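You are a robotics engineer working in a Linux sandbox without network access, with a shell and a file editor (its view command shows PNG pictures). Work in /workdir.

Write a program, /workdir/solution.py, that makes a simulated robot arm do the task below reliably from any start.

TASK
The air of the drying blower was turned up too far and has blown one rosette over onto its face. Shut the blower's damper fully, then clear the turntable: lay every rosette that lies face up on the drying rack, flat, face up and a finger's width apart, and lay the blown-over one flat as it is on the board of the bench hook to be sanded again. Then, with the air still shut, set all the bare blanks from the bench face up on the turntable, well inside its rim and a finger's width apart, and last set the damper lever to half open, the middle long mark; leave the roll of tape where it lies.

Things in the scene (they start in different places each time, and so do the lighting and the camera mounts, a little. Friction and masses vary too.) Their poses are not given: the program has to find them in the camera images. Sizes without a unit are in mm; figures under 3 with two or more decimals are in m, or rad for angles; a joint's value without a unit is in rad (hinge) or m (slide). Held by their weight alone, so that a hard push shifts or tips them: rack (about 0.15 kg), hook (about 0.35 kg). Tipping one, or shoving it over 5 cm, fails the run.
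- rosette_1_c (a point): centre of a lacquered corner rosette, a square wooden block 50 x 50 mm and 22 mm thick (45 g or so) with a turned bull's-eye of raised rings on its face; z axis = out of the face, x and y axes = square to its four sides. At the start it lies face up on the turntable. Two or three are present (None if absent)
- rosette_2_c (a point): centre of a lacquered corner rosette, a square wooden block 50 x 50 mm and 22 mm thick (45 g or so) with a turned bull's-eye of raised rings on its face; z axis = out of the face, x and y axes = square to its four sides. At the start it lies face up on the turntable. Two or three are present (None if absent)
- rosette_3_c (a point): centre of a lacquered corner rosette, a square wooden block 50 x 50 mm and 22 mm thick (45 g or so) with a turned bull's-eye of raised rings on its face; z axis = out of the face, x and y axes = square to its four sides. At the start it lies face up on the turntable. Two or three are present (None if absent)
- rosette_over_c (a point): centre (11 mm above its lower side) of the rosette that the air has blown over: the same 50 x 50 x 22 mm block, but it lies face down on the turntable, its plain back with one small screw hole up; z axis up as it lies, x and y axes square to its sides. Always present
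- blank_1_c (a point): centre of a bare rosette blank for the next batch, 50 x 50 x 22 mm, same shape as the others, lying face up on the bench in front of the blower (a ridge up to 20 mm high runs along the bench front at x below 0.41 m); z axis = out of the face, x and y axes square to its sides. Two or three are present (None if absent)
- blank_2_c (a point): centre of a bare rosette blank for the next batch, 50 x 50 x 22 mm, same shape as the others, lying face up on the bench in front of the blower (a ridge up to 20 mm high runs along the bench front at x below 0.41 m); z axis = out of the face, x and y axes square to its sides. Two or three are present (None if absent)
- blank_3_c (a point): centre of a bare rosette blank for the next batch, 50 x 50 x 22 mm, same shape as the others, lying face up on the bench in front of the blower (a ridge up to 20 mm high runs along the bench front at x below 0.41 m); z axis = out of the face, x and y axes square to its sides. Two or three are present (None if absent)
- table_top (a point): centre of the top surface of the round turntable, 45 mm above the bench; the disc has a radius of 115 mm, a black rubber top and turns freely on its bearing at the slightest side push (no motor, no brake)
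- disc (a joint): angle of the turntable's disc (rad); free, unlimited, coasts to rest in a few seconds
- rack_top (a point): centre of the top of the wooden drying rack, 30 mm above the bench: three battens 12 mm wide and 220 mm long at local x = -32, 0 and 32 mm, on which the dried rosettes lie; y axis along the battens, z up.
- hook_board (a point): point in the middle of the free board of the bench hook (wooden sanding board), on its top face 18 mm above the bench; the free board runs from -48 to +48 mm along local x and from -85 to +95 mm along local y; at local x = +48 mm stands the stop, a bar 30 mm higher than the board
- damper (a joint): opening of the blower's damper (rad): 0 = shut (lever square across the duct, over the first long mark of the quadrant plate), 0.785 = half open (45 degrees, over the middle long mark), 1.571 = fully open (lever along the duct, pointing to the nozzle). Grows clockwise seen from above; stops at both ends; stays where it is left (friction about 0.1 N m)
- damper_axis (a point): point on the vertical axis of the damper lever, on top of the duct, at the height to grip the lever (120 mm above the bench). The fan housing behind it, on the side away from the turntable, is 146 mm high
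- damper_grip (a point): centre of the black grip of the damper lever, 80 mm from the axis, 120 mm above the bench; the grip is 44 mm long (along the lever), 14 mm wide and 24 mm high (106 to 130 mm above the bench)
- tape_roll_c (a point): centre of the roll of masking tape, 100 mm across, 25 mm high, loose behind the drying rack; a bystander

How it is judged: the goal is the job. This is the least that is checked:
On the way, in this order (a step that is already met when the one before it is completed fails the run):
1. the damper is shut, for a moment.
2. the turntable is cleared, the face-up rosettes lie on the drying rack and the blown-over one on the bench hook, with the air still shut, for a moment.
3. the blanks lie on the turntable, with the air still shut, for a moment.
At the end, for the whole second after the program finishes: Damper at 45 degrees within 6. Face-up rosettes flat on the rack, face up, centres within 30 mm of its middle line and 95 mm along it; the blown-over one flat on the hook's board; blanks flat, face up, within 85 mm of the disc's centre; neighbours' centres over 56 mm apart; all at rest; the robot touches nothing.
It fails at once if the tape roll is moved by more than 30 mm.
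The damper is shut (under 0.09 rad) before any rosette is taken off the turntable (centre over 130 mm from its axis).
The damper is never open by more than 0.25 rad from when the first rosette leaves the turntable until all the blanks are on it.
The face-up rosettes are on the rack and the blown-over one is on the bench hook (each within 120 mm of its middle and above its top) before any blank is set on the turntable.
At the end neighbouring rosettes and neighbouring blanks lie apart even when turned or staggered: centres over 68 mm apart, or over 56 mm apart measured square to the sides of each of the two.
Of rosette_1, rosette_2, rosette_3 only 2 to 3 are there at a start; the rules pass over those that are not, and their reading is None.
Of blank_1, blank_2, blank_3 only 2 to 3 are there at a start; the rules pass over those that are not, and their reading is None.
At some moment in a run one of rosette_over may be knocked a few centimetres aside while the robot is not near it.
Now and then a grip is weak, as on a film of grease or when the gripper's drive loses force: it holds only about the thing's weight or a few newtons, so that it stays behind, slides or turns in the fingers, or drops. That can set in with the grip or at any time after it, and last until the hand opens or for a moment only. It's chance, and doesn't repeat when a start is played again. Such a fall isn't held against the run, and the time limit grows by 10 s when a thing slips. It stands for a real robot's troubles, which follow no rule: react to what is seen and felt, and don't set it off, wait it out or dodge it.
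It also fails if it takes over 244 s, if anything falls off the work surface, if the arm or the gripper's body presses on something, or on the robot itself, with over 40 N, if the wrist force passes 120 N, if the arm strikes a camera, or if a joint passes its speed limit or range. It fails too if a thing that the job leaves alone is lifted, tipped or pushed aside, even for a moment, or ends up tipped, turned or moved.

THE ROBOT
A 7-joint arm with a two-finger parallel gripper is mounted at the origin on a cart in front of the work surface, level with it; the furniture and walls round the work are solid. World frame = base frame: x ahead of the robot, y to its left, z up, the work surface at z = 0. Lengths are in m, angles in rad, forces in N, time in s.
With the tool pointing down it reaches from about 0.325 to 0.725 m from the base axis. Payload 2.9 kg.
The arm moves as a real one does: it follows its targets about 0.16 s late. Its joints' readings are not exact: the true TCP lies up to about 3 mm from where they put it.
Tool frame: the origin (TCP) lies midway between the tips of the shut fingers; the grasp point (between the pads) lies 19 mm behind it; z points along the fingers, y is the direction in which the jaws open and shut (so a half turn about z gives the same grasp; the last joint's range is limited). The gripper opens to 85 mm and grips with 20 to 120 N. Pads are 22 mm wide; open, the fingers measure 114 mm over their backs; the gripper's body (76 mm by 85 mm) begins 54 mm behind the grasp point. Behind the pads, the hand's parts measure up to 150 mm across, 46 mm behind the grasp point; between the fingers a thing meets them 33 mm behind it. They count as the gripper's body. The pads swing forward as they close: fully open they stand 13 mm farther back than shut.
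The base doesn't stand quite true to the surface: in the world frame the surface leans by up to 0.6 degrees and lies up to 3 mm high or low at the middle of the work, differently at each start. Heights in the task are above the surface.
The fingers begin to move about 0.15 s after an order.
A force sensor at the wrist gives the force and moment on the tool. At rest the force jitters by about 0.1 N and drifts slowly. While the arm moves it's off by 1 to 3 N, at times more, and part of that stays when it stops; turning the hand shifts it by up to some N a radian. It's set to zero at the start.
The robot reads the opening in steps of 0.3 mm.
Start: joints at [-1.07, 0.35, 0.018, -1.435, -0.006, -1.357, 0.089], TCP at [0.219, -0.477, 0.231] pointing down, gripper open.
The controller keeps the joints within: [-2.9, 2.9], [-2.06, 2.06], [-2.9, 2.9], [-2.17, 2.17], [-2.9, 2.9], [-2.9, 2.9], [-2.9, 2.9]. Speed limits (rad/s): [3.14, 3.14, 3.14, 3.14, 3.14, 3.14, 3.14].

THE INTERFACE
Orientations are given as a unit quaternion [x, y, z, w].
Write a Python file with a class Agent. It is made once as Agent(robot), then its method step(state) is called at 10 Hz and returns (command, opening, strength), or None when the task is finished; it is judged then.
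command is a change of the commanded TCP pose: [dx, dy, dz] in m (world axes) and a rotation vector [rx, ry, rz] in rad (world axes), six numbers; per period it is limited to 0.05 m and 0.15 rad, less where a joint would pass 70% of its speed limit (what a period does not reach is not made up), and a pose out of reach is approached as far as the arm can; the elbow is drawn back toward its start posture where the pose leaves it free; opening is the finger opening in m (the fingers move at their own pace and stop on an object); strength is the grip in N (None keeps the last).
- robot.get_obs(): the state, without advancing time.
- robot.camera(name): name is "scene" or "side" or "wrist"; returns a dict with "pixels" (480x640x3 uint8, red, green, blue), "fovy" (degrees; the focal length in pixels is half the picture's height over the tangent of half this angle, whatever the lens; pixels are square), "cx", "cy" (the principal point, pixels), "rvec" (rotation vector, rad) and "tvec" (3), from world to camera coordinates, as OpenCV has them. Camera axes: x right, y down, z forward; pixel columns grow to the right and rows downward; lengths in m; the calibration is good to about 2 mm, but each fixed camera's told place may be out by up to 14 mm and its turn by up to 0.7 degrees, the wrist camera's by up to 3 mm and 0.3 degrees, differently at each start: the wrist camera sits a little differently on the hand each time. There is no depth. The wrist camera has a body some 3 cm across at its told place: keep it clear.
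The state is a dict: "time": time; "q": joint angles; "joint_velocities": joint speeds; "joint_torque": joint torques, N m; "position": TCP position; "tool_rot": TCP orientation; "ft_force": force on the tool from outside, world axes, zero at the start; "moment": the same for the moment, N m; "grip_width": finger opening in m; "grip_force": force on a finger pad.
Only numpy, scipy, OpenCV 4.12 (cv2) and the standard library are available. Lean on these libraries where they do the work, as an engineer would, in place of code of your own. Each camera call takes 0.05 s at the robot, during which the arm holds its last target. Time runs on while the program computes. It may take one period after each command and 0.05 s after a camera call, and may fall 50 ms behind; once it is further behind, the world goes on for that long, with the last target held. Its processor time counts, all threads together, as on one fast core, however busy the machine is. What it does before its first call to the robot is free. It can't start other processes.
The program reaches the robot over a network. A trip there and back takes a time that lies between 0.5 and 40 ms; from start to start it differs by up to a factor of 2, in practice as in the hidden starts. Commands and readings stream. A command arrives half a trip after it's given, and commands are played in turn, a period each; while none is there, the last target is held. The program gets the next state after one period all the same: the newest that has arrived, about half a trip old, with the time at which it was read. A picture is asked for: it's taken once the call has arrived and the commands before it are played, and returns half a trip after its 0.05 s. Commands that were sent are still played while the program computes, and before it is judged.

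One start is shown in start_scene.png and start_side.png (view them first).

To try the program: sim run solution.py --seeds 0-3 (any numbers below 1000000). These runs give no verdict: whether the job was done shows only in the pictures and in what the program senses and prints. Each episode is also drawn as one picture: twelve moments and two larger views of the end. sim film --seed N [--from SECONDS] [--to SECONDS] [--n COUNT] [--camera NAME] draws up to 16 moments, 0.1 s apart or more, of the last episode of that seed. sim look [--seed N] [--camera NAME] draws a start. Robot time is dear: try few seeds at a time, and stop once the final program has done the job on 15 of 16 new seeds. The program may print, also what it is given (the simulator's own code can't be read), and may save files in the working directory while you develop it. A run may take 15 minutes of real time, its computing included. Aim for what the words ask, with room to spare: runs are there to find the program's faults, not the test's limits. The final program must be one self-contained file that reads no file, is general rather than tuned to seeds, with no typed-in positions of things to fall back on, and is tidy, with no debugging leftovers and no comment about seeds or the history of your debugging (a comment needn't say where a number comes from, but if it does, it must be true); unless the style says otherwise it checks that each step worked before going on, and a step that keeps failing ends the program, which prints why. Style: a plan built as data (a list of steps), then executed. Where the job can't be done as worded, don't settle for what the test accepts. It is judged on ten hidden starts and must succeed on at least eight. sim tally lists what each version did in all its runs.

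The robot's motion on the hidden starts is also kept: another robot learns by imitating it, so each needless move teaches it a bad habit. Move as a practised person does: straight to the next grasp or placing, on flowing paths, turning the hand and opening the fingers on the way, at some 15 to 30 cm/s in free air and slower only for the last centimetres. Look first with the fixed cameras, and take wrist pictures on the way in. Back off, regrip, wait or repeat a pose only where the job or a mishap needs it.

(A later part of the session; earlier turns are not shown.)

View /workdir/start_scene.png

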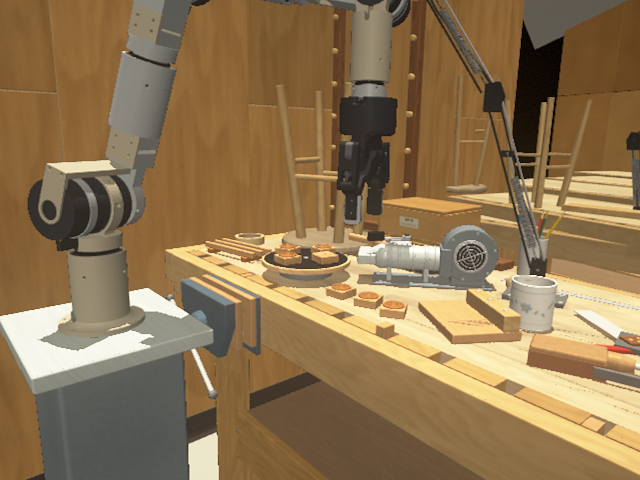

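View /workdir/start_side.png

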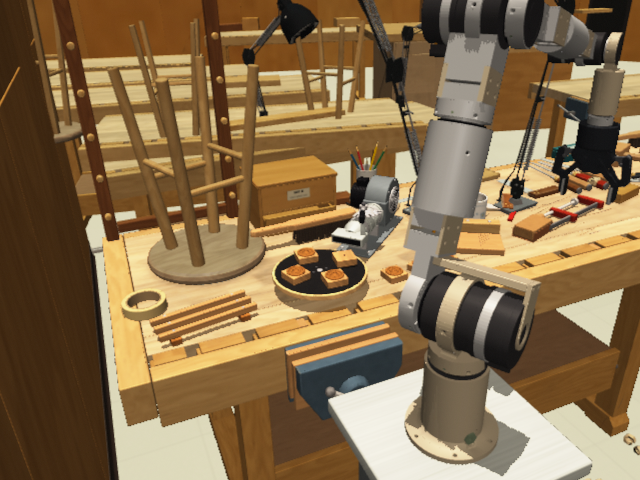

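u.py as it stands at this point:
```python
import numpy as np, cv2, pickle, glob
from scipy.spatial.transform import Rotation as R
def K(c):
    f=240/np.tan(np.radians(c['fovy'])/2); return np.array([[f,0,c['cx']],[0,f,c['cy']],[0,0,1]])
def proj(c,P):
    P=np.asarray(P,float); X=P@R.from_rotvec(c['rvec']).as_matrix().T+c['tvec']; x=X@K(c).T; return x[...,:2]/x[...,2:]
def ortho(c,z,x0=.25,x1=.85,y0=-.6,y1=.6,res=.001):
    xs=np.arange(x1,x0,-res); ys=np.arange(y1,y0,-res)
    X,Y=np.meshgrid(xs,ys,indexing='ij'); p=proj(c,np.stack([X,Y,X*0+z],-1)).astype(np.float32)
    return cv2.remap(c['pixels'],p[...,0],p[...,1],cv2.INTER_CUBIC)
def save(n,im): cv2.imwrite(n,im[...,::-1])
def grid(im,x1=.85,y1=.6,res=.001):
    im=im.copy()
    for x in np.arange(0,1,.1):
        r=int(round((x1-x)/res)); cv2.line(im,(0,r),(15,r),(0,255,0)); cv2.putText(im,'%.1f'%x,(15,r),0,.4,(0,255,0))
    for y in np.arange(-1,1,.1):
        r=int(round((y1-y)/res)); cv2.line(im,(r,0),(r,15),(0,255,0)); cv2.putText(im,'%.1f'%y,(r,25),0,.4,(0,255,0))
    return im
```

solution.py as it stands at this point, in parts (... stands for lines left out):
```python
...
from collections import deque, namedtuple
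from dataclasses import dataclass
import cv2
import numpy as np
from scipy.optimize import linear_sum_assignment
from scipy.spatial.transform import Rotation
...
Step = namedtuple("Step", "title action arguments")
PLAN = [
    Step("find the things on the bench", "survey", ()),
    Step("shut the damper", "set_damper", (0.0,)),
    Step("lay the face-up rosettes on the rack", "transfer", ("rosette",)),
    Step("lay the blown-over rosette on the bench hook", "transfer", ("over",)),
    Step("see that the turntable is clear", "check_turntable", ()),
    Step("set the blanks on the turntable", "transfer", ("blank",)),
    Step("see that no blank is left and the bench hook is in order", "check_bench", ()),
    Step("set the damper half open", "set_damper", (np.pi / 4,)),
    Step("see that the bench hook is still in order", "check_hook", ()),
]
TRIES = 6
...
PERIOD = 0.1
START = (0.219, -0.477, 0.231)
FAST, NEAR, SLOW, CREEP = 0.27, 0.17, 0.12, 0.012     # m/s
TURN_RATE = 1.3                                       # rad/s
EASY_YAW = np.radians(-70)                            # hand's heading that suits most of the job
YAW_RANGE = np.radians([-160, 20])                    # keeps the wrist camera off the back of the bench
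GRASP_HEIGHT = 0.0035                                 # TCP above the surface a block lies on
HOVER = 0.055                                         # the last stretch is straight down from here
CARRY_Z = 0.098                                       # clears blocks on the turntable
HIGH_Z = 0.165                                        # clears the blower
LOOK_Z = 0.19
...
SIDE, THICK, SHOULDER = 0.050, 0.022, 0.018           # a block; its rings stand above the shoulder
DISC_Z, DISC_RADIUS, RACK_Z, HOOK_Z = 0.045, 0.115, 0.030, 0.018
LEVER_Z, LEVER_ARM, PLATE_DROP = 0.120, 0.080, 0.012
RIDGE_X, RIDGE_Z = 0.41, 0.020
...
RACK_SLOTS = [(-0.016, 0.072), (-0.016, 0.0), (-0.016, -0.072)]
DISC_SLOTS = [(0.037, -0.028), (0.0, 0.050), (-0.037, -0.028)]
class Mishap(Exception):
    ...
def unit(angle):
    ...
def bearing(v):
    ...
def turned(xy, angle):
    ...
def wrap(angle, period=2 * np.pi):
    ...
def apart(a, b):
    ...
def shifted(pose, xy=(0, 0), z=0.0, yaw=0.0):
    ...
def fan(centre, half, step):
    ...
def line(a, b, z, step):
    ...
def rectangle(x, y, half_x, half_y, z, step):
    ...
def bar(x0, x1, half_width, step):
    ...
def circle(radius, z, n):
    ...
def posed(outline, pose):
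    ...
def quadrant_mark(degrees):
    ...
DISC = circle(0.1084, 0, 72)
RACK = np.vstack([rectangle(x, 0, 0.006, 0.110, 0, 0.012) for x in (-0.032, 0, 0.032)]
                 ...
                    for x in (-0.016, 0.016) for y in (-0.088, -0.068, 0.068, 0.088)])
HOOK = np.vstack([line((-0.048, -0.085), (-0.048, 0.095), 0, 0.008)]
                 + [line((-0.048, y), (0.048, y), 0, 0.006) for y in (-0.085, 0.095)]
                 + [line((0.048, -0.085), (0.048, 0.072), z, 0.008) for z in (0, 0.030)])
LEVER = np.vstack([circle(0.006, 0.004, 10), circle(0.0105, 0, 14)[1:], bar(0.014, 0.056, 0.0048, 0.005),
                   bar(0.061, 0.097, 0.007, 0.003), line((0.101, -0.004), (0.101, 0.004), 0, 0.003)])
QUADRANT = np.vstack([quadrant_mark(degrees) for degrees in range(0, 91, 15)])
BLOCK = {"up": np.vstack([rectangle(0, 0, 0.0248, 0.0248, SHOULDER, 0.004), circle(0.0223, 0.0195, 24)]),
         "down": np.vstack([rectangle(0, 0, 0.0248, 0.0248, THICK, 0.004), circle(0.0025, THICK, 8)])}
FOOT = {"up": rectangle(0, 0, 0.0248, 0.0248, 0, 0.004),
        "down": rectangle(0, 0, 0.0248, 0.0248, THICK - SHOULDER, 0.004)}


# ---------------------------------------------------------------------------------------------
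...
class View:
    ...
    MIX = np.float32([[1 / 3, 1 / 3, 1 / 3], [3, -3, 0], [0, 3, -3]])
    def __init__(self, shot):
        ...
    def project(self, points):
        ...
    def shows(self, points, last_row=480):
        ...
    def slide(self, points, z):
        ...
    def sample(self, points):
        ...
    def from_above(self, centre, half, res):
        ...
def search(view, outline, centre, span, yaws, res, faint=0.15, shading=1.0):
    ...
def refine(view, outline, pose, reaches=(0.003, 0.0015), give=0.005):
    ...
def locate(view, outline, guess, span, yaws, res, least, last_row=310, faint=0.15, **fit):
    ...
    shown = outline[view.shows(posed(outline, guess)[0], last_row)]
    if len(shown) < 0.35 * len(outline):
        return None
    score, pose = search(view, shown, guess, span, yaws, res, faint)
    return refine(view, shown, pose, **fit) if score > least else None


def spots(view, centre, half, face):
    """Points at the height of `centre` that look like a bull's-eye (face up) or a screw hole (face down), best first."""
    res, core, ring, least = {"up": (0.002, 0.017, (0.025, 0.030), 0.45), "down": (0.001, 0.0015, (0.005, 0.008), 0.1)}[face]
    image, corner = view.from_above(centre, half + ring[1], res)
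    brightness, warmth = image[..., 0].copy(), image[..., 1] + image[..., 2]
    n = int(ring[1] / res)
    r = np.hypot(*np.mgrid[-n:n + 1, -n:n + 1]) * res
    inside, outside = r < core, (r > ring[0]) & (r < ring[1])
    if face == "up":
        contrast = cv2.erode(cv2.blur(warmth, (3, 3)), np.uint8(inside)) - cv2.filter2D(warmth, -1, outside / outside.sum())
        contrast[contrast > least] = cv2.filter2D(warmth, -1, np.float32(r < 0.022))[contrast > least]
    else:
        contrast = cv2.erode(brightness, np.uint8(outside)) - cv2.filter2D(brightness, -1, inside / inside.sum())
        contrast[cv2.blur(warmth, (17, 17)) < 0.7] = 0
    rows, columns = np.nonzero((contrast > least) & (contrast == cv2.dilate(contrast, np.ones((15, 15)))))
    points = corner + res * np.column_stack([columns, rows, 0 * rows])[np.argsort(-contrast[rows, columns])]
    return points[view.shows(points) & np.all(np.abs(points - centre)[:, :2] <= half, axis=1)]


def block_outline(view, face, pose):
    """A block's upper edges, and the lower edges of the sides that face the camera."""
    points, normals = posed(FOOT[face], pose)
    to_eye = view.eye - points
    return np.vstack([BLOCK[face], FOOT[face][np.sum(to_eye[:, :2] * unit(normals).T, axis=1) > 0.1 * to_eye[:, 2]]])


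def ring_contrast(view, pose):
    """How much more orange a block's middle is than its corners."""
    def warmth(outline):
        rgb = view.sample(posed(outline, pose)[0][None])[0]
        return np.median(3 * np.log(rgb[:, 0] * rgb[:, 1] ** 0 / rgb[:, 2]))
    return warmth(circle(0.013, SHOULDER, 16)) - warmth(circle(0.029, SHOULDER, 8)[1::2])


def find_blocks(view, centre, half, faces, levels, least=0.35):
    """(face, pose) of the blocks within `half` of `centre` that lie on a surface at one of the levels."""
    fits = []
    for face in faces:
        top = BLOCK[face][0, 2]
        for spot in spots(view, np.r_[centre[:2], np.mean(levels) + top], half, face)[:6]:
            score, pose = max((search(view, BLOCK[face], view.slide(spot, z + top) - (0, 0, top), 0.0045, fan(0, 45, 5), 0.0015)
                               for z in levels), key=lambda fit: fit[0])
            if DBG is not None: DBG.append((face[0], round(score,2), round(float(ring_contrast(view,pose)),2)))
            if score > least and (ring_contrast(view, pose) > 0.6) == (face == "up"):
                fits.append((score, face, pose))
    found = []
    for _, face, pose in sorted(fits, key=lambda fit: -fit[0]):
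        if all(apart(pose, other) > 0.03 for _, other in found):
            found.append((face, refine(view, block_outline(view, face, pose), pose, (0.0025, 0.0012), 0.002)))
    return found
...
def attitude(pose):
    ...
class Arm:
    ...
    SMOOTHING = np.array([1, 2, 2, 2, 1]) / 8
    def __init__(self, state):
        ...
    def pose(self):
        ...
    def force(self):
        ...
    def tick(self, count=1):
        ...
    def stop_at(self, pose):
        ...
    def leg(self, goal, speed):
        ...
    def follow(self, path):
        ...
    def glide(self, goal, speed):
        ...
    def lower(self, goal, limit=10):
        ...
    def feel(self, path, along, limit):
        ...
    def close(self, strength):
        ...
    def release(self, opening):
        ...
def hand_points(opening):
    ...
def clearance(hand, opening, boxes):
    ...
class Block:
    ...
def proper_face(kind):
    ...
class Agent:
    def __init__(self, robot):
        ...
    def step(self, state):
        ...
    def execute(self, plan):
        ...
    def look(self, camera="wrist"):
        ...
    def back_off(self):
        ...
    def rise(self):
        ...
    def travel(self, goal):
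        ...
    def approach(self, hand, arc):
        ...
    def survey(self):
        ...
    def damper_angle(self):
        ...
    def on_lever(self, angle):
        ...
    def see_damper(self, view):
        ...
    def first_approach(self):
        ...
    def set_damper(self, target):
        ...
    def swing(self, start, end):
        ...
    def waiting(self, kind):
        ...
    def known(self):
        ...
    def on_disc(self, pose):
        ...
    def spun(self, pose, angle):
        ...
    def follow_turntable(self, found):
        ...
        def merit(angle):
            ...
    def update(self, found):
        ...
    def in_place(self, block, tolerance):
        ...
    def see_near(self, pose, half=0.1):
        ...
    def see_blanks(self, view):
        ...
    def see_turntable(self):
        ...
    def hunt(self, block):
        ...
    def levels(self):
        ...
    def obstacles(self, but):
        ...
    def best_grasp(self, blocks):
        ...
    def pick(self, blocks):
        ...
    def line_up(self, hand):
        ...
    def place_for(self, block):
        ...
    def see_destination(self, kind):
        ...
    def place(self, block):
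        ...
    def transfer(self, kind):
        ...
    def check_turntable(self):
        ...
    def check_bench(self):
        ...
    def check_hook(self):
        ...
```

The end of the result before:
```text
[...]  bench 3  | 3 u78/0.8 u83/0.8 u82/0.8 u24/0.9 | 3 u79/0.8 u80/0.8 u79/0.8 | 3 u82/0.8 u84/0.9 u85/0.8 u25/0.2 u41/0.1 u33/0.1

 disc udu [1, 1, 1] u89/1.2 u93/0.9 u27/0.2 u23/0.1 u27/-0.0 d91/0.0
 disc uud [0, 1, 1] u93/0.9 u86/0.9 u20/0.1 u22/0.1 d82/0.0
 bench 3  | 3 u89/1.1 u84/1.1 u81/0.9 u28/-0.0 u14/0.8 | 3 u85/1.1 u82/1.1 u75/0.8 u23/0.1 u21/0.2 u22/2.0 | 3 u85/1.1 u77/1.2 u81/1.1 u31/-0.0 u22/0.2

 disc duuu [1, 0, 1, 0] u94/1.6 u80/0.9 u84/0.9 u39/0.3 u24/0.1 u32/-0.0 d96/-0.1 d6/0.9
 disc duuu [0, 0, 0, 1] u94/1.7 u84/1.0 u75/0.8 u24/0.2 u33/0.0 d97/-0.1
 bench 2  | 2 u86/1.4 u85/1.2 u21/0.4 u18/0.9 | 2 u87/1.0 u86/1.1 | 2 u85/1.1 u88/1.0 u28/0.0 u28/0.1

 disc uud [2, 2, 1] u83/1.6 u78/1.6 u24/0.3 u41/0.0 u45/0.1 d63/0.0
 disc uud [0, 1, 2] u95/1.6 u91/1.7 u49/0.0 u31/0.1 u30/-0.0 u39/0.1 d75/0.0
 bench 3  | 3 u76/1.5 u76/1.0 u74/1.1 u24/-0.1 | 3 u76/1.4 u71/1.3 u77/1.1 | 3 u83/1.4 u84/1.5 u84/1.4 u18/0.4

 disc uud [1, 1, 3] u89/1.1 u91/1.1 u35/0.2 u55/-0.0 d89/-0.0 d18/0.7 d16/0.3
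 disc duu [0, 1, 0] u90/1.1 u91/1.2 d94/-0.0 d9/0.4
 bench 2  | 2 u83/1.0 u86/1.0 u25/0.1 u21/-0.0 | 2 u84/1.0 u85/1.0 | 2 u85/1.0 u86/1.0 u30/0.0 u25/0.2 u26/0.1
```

```bash
cd /workdir; python3 - <<'E'
exec(open('ed.py').read())
between("def ring_contrast","def find_blocks","")
rep("levels, least=0.35)","levels, least=0.45)")
between("            if DBG","                fits.append",'''            if score > least and (face != "up" or search(view, RINGS, pose, 0, [0], 0.0015)[0] > 0.3):
''')
rep("\nDBG=None","")
rep('BLOCK = {"up": np.vstack([rectangle(0, 0, 0.0248, 0.0248, SHOULDER, 0.004), circle(0.0223, 0.0195, 24)]),','RINGS = circle(0.0223, 0.0195, 24)\nBLOCK = {"up": np.vstack([rectangle(0, 0, 0.0248, 0.0248, SHOULDER, 0.004), RINGS]),')
done()
E
cat > e3.py <<'E'
from u import *
import solution as so, time
from solution import *
np.set_printoptions(precision=0,suppress=True,linewidth=250)
U=np.array([1e3,1e3,1e3,57.3])
RR=[pickle.load(open(f,'rb')) for f in sorted(glob.glob('fly/*'))]; T=pickle.load(open('truth.pkl','rb'))
for (L,S),(disc,rack) in zip(RR,T):
    V=[View(c) for c in S[:9]];w=L[0]['w']
    rs=[]
    for i in (5,6): rs+=[round(search(V[i],RINGS,p,0,[0],.0015)[0]*100) for f,p in find_blocks(V[i],disc,.115,['up','down'],[disc[2]])]
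    m,span=np.array([.52,0,0]),(.16,.56);t=time.time()
    s,p=search(V[1],RACK[::2],m+(0,0,.03),span,fan(0,88,4),.0035,.2,.5); o='rack %.2f %s'%(s,((p+disc-w['disc']-rack)*U)[[0,1,3]])
    s,h=search(V[0],HOOK,m+(0,0,.018),span,fan(0,88,4),.004,.15,.5); o+=' hook %.2f %s'%(s,h*U)
    s,_=search(V[1],DISC,m+(0,0,.045),span,[0],.004,.5); o+=' disc %.2f t%.1f'%(s,time.time()-t)
    class Rb:
        def camera(s,n): return S[0 if n=='scene' else 1]
    A=Agent(Rb());A.step(L[0]['st']); b=A.blower; o+=' bl%s'%(b*1e3)
    tn=bearing(w['disc'][:2]-b)
    for i in (3,4):
        s,lv=search(V[i],LEVER,np.r_[b-.05*unit(tn),.12],.075,fan(tn+np.pi/4,64,4),.0025,.25); lv=refine(V[i],LEVER,lv,give=.003)
        g=np.r_[lv[:2],lv[2]-.012,bearing(w['disc']-lv)+np.pi/2]
        s2,q=search(V[i],QUADRANT,g,.006,fan(g[3],12,1),.0007,.3); q=refine(V[i],QUADRANT,q,(.001,.001))
        o+=' | %.2f %s %.2f %s %.0f'%(s,lv*U,s2,q*U,(q[3]-g[3])*57.3)
    print(o,'\n      ',rs)
E
OMP_NUM_THREADS=1 python3 e3.py | sed 's/\. / /g;s/\.\]/]/g;s/  */ /g'
```

```text
rack 0.44 [-33 -13 -1] hook 0.53 [ 576 -408 18 -32] disc 0.50 t1.0 bl[ 608 -151] | 0.53 [ 679 -180 122 130] 0.55 [ 680 -181 110 214] -3 | 0.50 [ 680 -179 123 133] 0.68 [ 681 -178 111 215] -2 
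 [90, 76, 5, 85, 61, 90, 78, 5]
rack 0.39 [-42 -2 2] hook 0.49 [576 128 18 -32] disc 0.68 t0.8 bl[ 637 -161] | 0.45 [ 719 -204 120 94] 0.12 [ 721 -203 108 225] 9 | 0.55 [ 682 -189 124 154] 0.61 [ 683 -189 111 217] 6 
 [73, 88, 75, 7, 73, 87, 76, -1]
rack 0.38 [-32 -15 0] hook 0.44 [ 556 -432 18 -36] disc 0.65 t0.6 bl[ 605 -146] | 0.56 [ 676 -176 122 142] 0.75 [ 677 -176 109 215] 0 | 0.57 [ 676 -176 124 140] 0.72 [ 676 -176 111 215] -0 
 [2, 78, 89, -2, 80, 77]
rack 0.39 [-28 -5 2] hook 0.50 [ 508 -460 18 -28] disc 0.56 t0.6 bl[ 579 -179] | 0.54 [ 667 -192 117 159] 0.70 [ 668 -191 105 219] 1 | 0.53 [ 668 -190 119 163] 0.64 [ 668 -190 107 219] 1 
 [85, 6, 77, 73, 70, 90, -3, 73]
rack 0.52 [-29 -3 -1] hook 0.63 [ 504 -444 18 -40] disc 0.73 t0.6 bl[ 610 -163] | 0.53 [ 668 -189 122 138] 0.69 [ 670 -187 110 218] 1 | 0.54 [ 670 -185 121 142] 0.64 [ 671 -185 109 218] 1 
 [75, 89, 0, 76, 90, -3]
rack 0.46 [3 3 2] hook 0.46 [ 532 -464 18 -36] disc 0.68 t0.6 bl[ 601 -156] | 0.48 [ 670 -168 119 156] 0.72 [ 670 -167 107 216] 0 | 0.58 [ 669 -167 122 154] 0.69 [ 670 -167 110 216] 0 
 [77, 77, 4, 77, 90, 7]
rack 0.42 [ 8 -2 0] hook 0.57 [ 520 -440 18 -36] disc 0.63 t0.6 bl[ 577 -166] | 0.57 [ 657 -184 121 143] 0.69 [ 658 -184 109 217] -1 | 0.58 [ 658 -183 121 146] 0.70 [ 658 -182 109 217] -1 
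 [73, 77, 8, 81, 62, 90, 74, 5]
rack 0.47 [-6 7 2] hook 0.58 [ 504 -440 18 -24] disc 0.67 t0.6 bl[ 581 -148] | 0.52 [ 666 -169 121 136] 0.19 [ 670 -165 109 220] -0 | 0.45 [ 669 -165 120 139] 0.37 [ 668 -167 109 220] -1 
 [66, 6, 76, 37, 3, 81]
rack 0.43 [-35 -1 3] hook 0.50 [ 536 -428 18 -40] disc 0.67 t0.6 bl[ 603 -165] | 0.57 [ 670 -189 122 135] 0.70 [ 671 -190 110 217] -1 | 0.54 [ 671 -187 123 138] 0.75 [ 672 -188 111 218] -0 
 [89, 88, 61, 3, 78, 90, 79, 5]
rack 0.49 [-33 -9 3] hook 0.55 [ 528 -424 18 -32] disc 0.67 t0.6 bl[ 614 -149] | 0.55 [ 680 -176 122 140] 0.69 [ 681 -176 110 215] -1 | 0.53 [ 681 -174 123 143] 0.68 [ 682 -175 111 215] -2 
 [8, 77, 89, 84, 4, 76, 87, 83]
rack 0.28 [ 81 168 83] hook 0.47 [ 556 -432 18 -32] disc 0.54 t0.6 bl[ 598 -168] | 0.52 [ 681 -180 121 160] 0.27 [ 680 -179 109 220] -3 | 0.50 [ 680 -182 122 159] 0.57 [ 680 -181 110 218] -4 
 [82, 69, 2, 70, 90, 3]
rack 0.33 [-36 -4 -0] hook 0.45 [ 500 -460 18 -36] disc 0.77 t0.6 bl[ 607 -178] | 0.50 [ 672 -193 119 149] 0.25 [ 675 -193 108 219] 1 | 0.48 [ 672 -194 120 149] 0.58 [ 673 -192 108 221] 3 
 [73, 7, 75, 75, 5, 84]
rack 0.36 [ 1 -4 -1] hook 0.52 [ 524 -464 18 -32] disc 0.61 t0.6 bl[ 590 -165] | 0.54 [ 665 -184 119 139] 0.75 [ 666 -183 107 221] -4 | 0.50 [ 666 -182 121 143] 0.59 [ 666 -182 109 221] -5 
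 [70, 7, 73, 72, 86, -1]
rack 0.51 [-0 2 -0] hook 0.54 [ 536 -420 18 -28] disc 0.60 t0.7 bl[ 587 -148] | 0.51 [ 658 -171 119 147] 0.67 [ 659 -170 107 219] -0 | 0.56 [ 659 -169 120 149] 0.65 [ 659 -169 108 218] -1 
 [12, 76, 88, 84, 10, 91, 89, 78]
rack 0.39 [2 7 3] hook 0.61 [ 516 -444 18 -36] disc 0.63 t0.6 bl[ 590 -155] | 0.53 [ 666 -177 121 138] 0.21 [ 664 -177 109 220] 6 | 0.50 [ 665 -177 122 139] 0.49 [ 665 -178 110 217] 3 
 [67, 67, 1, 91, 76, 16]
rack 0.31 [-33 -7 1] hook 0.45 [ 500 -480 18 -40] disc 0.52 t0.6 bl[ 582 -172] | 0.55 [ 673 -183 118 156] 0.40 [ 675 -182 106 216] -5 | 0.51 [ 673 -182 120 155] 0.59 [ 673 -182 108 216] -5 
 [88, 88, 10, -1, 80, 88]
```

```bash
cd /workdir; cat > e4.py <<'E'
from u import *
from solution import *
np.set_printoptions(precision=0,suppress=True,linewidth=250)
RR=[pickle.load(open(f,'rb')) for f in sorted(glob.glob('fly/*'))]
L2=np.vstack([circle(0.006, 0.004, 12), bar(0.061, 0.097, 0.007, 0.003), line((0.101, -0.004), (0.101, 0.004), 0, 0.003), line((0.058, -0.005), (0.058, 0.005), 0.004, 0.003)])
L3=np.vstack([L2,bar(0.014, 0.056, 0.0048, 0.008)])
for L,S in RR:
    v=View(S[4]);_,t=search(v,LEVER,np.array([.67,-.18,.12]),.02,fan(2.55,25,2),.002,.25);o=''
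    for i in (3,):
      v=View(S[i])
      for M,fa in ((LEVER,.25),(LEVER,.7),(L2,.4),(L2,.8),(L3,.6)):
        a=search(v,M,t,.006,fan(t[3],4,4),.002,fa)[0]
        b=max(search(v,M,t+[dx,dy,0,0],.027,fan(2.9,64,4),.002,fa)[0] for dx,dy in((.055,0),(-.055,0),(0,.055),(0,-.055),(.055,-.055),(-.055,.055),(.055,.055),(-.055,-.055)))
        o+=' %.2f/%.2f'%(a,b)
    print(o)
E
python3 e4.py
```

```text
 0.56/0.39 0.32/0.22 0.58/0.40 0.38/0.28 0.40/0.28
 0.46/0.41 0.24/0.27 0.47/0.41 0.30/0.29 0.34/0.29
 0.58/0.36 0.33/0.24 0.59/0.40 0.41/0.31 0.43/0.27
 0.55/0.37 0.32/0.26 0.52/0.43 0.35/0.31 0.38/0.29
 0.52/0.46 0.35/0.28 0.58/0.46 0.40/0.30 0.43/0.31
 0.47/0.34 0.29/0.23 0.50/0.47 0.33/0.38 0.36/0.31
 0.56/0.41 0.34/0.25 0.62/0.42 0.43/0.30 0.43/0.31
 0.53/0.38 0.30/0.23 0.64/0.40 0.44/0.27 0.43/0.26
 0.52/0.44 0.31/0.30 0.60/0.48 0.40/0.38 0.43/0.37
 0.57/0.42 0.35/0.27 0.60/0.44 0.41/0.32 0.45/0.32
 0.51/0.39 0.25/0.21 0.61/0.34 0.36/0.26 0.38/0.26
 0.52/0.40 0.32/0.23 0.72/0.39 0.49/0.26 0.48/0.26
 0.60/0.43 0.36/0.30 0.58/0.44 0.40/0.34 0.44/0.36
 0.51/0.42 0.30/0.29 0.53/0.44 0.35/0.33 0.38/0.34
 0.51/0.39 0.30/0.21 0.68/0.38 0.45/0.28 0.45/0.23
 0.47/0.41 0.26/0.23 0.51/0.36 0.33/0.26 0.34/0.27
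```

```bash
cd /workdir; python3 - <<'E'
exec(open('ed.py').read())
between("def spots(","def block_outline",'''def kernels(res, core, inner, outer):
    """Masks of a disc and of a ring round it."""
    n = int(outer / res)
    r = np.hypot(*np.mgrid[-n:n + 1, -n:n + 1]) * res
    return np.uint8(r < core), np.uint8((r > inner) & (r < outer))


def mean_over(image, mask):
    return cv2.filter2D(image, -1, mask / mask.sum())


def peaks(view, strength, least, corner, res):
    """The local maxima of a map that lie within the picture, as points, strongest first."""
    rows, columns = np.nonzero((strength > least) & (strength == cv2.dilate(strength, np.ones((15, 15)))))
    points = corner + res * np.column_stack([columns, rows, 0 * rows])[np.argsort(-strength[rows, columns])]
    return points[view.shows(points)]


def bulls_eyes(view, centre, half, least=0.45):
    """Round orange patches at the height of `centre`."""
    image, corner = view.from_above(centre, half + 0.02, 0.002)
    warmth = image[..., 1] + image[..., 2]
    core, ring = kernels(0.002, 0.017, 0.025, 0.030)
    contrast = cv2.erode(cv2.blur(warmth, (3, 3)), core) - mean_over(warmth, ring)
    return peaks(view, (contrast > least) * mean_over(warmth, kernels(0.002, 0.022, 0, 0.022)[0]), 0, corner, 0.002)


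def screw_holes(view, centre, half):
    """Small dark dots in wood at the height of `centre`."""
    image, corner = view.from_above(centre, half + 0.008, 0.001)
    brightness, redness, yellowness = cv2.split(image)
    core, ring = kernels(0.001, 0.0015, 0.005, 0.008)
    wooden = cv2.blur(redness + yellowness, (17, 17)) > 0.7
    return peaks(view, wooden * (cv2.erode(brightness, ring) - mean_over(brightness, core)), 0.1, corner, 0.001)


def find_lever(view, centre, half, yaws):
    """Score and pose of the damper lever: a dark nut, a bright bar and a black grip."""
    image, corner = view.from_above(centre, half, 0.001)
    core, ring = kernels(0.001, 0.005, 0.007, 0.010)
    brightness = image[..., 0].copy()
    contrast = mean_over(brightness, ring) - cv2.dilate(brightness, core)
    fits = [(0, None)]
    for nut in peaks(view, contrast, 0.1, corner, 0.001)[:8]:
        score, pose = search(view, LEVER, nut, 0.004, yaws, 0.002, 0.25)
        bright, dark = (np.log(view.sample(posed(bar(*span, 0.002, 0.004), pose)[0][None])).mean()
                        for span in ((0.014, 0.05), (0.064, 0.094)))
        fits.append((score * np.clip(bright - dark, 0, 1), pose))
    return max(fits, key=lambda fit: fit[0])


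''')
rep("for spot in spots(view, np.r_[centre[:2], np.mean(levels) + top], half, face)[:6]:","spots = bulls_eyes if face == \"up\" else screw_holes\n        for spot in spots(view, np.r_[centre[:2], np.mean(levels) + top], half)[:8]:")
done()
E
cat > e4.py <<'E'
from u import *
from solution import *
import solution as so,time
np.set_printoptions(precision=0,suppress=True,linewidth=250)
RR=[pickle.load(open(f,'rb')) for f in sorted(glob.glob('fly/*'))]
for L,S in RR:
    v=View(S[4]);_,t=search(v,LEVER,np.array([.67,-.18,.12]),.02,fan(2.55,25,2),.002,.25);o=''
    for i in (2,3,4):
        v=View(S[i]);t0=time.time();s,p=find_lever(v,np.array([.64,-.2,.12]),.1,fan(2.9,64,3))
        f=max(find_lever(v,t+[dx,dy,0,0],.04,fan(2.9,64,3))[0] for dx,dy in((.06,0),(-.06,0),(0,.06),(0,-.06),(.06,-.06),(-.06,.06),(.06,.06),(-.06,-.06)))
        o+=' | %.2f/%.2f %s'%(s,f,None if p is None else ((p-t)*[1e3,1e3,0,57])[[0,1,3]])
    print(o, len(bulls_eyes(View(S[0]),np.array([.5,-.24,.018]),.13)),len(bulls_eyes(View(S[0]),np.array([.5,-.24,.018]),.13,.25)))
E
python3 e4.py
```

```text
 | 0.09/0.17 [-122.   31.   32.] | 0.53/0.13 [-1. -2. -4.] | 0.56/0.24 [ 1. -0. -1.] 3 6
 | 0.10/0.10 [-85.  35.  22.] | 0.45/0.39 [-1. -3. -2.] | 0.56/0.35 [ 1. -2. -2.] 2 2
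 | 0.07/0.20 [-110.  -35.   33.] | 0.57/0.27 [ 0. -1.  0.] | 0.58/0.25 [-1. -3. -3.] 2 4
 | 0.21/0.07 [-121.    8.   -7.] | 0.54/0.22 [-1. -3. -1.] | 0.60/0.31 [ 0. -0. -1.] 3 4
 | 0.27/0.27 [-73.  46.  58.] | 0.55/0.31 [ 0. -4. -5.] | 0.56/0.41 [-1. -3. -2.] 4 8
 | 0.12/0.20 [-83.  44.  36.] | 0.47/0.32 [-2. -3. -3.] | 0.63/0.19 [ 0. -0.  0.] 2 3
 | 0.27/0.15 [-120.   12.    6.] | 0.52/0.21 [-3. -4. -6.] | 0.58/0.22 [-1. -0.  0.] 4 8
 | 0.10/0.10 [-75.  23.  41.] | 0.55/0.30 [ 2. -0. -1.] | 0.51/0.26 [ 0. -0. -1.] 3 9
 | 0.24/0.11 [-110.   54.  -29.] | 0.55/0.33 [ 0. -0. -2.] | 0.58/0.40 [2. 1. 1.] 4 7
 | 0.25/0.22 [-115.   24.   13.] | 0.59/0.24 [ 0. -1.  1.] | 0.57/0.25 [0. 2. 1.] 4 9
 | 0.03/0.00 [-108.   41.   30.] | 0.51/0.20 [ 1. -1.  0.] | 0.50/0.26 [ 1. -2.  0.] 2 5
 | 0.08/0.07 [-119.   -6.    5.] | 0.51/0.20 [ 0. -1. -1.] | 0.57/0.28 [-1. -0. -1.] 3 5
 | 0.05/0.05 [-83.  12.  34.] | 0.57/0.30 [-1. -1.  1.] | 0.57/0.26 [ 1. -0.  1.] 5 8
 | 0.44/0.44 [-80.  37.  31.] | 0.51/0.15 [ 0. -2.  1.] | 0.59/0.21 [ 1. -0.  1.] 3 9
 | 0.30/0.30 [-48.  42.  40.] | 0.50/0.08 [2. 1. 1.] | 0.52/0.24 [1. 1. 1.] 3 6
 | 0.02/0.12 [-133.   56.  -26.] | 0.46/0.18 [ 0. -0.  1.] | 0.55/0.20 [-1.  1.  1.] 2 4
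```

```bash
cd /workdir; cat > e5.py <<'E'
from u import *
from solution import *
np.set_printoptions(precision=0,suppress=True,linewidth=250)
RR=[pickle.load(open(f,'rb')) for f in sorted(glob.glob('fly/*'))]
for L,S in RR:
    v=View(S[0]);P=bulls_eyes(v,np.array([.5,-.24,.018]),.13)
    f=find_blocks(View(S[2]),np.array([.52,-.21]),.17,['up'],[0])
    c=[np.log(v.sample(p[None,None]))[0,0] for p in P]
    print([(p[:2]*1e3,round(float(3*(k[0]-k[1])),1)) for p,k in zip(P,c)],[p[:2]*1e3 for _,p in f])
import sys
for f in ('2243972','2244173'):
  L,S=pickle.load(open('runs0/%s.pkl'%f,'rb'));w=L[-1]['w'];ov=[b[2] for b in L[-1]['blocks'] if b[0]=='over'][0]
  for c in [c for c in S if c['name']=='scene'][1:]:
    v=View(c);v.eye+=np.r_[(w['hook']-L[0]['w']['hook'])[:2],w['hook'][2]-.018]
    O=block_outline(v,'down',ov);O=O[O[:,0]**2+O[:,1]**2>1e-4]
    s,p=search(v,O,ov,.07,[ov[3]],.002); s2,p2=search(v,O,ov,.07,fan(ov[3],45,9),.002); print(c['t'],round(s,2),(p-ov)*1e3,round(s2,2),(p2-ov)*1e3,search(v,O,shifted(ov,(0,.04)),.012,[ov[3]],.002)[0],search(v,O,shifted(ov,(-.035,0)),.012,[ov[3]],.002)[0],len(bulls_eyes(v,np.array([.5,-.24,.018]),.13)))
save('o.png',cv2.resize(c['pixels'][220:370,250:560],None,fx=4,fy=4,interpolation=cv2.INTER_CUBIC))
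E
python3 e5.py | sed 's/array//g;s/\.,/,/g;s/\.\]/]/g;s/[()]//g'
```

View /workdir/o.png

```text
[[ 520, -280], 1.1, [ 528, -196], 1.2, [ 524, -116], 1.1] [[ 482, -241], [ 474, -321], [ 479, -166]]
[[ 504, -152], 1.3, [ 508, -230], 1.3] [[ 482, -242], [ 480, -165]]
[[ 498, -138], 1.2, [ 488, -300], 1.2] [[ 471, -316], [ 479, -158]]
[[ 450, -180], 1.2, [ 452, -254], 1.2, [ 442, -334], 1.2] [[ 480, -164], [ 480, -239], [ 471, -319]]
[[ 446, -324], 1.1, [ 450, -172], 1.1, [ 446, -244], 1.1, [ 350, -390], 0.5] [[ 480, -239], [ 482, -166], [ 477, -320]]
[[ 462, -262], 1.2, [ 468, -342], 1.2] [[ 484, -316], [ 478, -236]]
[[ 470, -320], 1.3, [ 480, -160], 1.3, [ 350, -216], 0.6, [ 350, -264], 0.6] [[ 484, -162], [ 476, -323]]
[[ 452, -314], 1.0, [ 458, -242], 1.0, [ 456, -168], 1.0] [[ 482, -162], [ 484, -238], [ 478, -310]]
[[ 468, -160], 1.1, [ 472, -240], 1.1, [ 462, -316], 1.1, [ 350, -146], 0.5] [[ 475, -319], [ 484, -243], [ 480, -164]]
[[ 478, -148], 1.2, [ 480, -224], 1.2, [ 484, -306], 1.2, [ 350, -262], 0.6] [[ 474, -166], [ 479, -320], [ 475, -241]]
[[ 498, -314], 1.2, [ 504, -160], 1.2] [[ 472, -312], [ 481, -159]]
[[ 482, -322], 1.3, [ 478, -250], 1.3, [ 476, -168], 1.3] [[ 478, -243], [ 482, -315], [ 477, -160]]
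[[ 468, -340], 1.2, [ 468, -258], 1.2, [ 476, -186], 1.2, [ 350, -236], 0.8, [ 350, -282], 0.8] [[ 472, -239], [ 481, -167], [ 471, -319], [499, -22]]
[[ 478, -158], 1.2, [ 478, -232], 1.2, [ 350, -264], 0.7] [[ 480, -167], [ 479, -240]]
[[ 466, -326], 1.1, [ 454, -246], 1.1, [ 454, -178], 1.1] [[ 477, -162], [ 485, -316], [ 476, -235]]
[[ 488, -172], 1.1, [ 486, -328], 1.1] [[ 484, -318], [ 487, -163]]
31.4417 0.41 [0. 2. 0. 0] 0.41 [0. 2. 0. 0] 0.17048881947994232 0.26338040828704834 6
56.2833 0.56 [-2.  0.  0.  0] 0.56 [-2.  0.  0.  0] 0.27765050530433655 0.26329976320266724 3
62.0083 0.56 [-2.  0.  0.  0] 0.56 [-2.  0.  0.  0] 0.2789972722530365 0.2626476287841797 3
62.6667 0.56 [-2.  0.  0.  0] 0.56 [-2.  0.  0.  0] 0.27770087122917175 0.2603743374347687 3
39.1 0.46 [4. 2. 0. 0] 0.46 [4. 2. 0. 0] 0.13303539156913757 0.22796595096588135 3
62.0083 0.49 [ 16. -24.   0.   0] 0.49 [ 16. -24.   0.   0] -0.011916355229914188 0.19913966953754425 0
67.6417 0.49 [ 16. -24.   0.   0] 0.49 [ 16. -24.   0.   0] -0.015529341995716095 0.19946976006031036 0
68.3 0.5 [ 16. -24.   0.   0] 0.5 [ 16. -24.   0.   0] -0.014798767864704132 0.201083242893219 0
```

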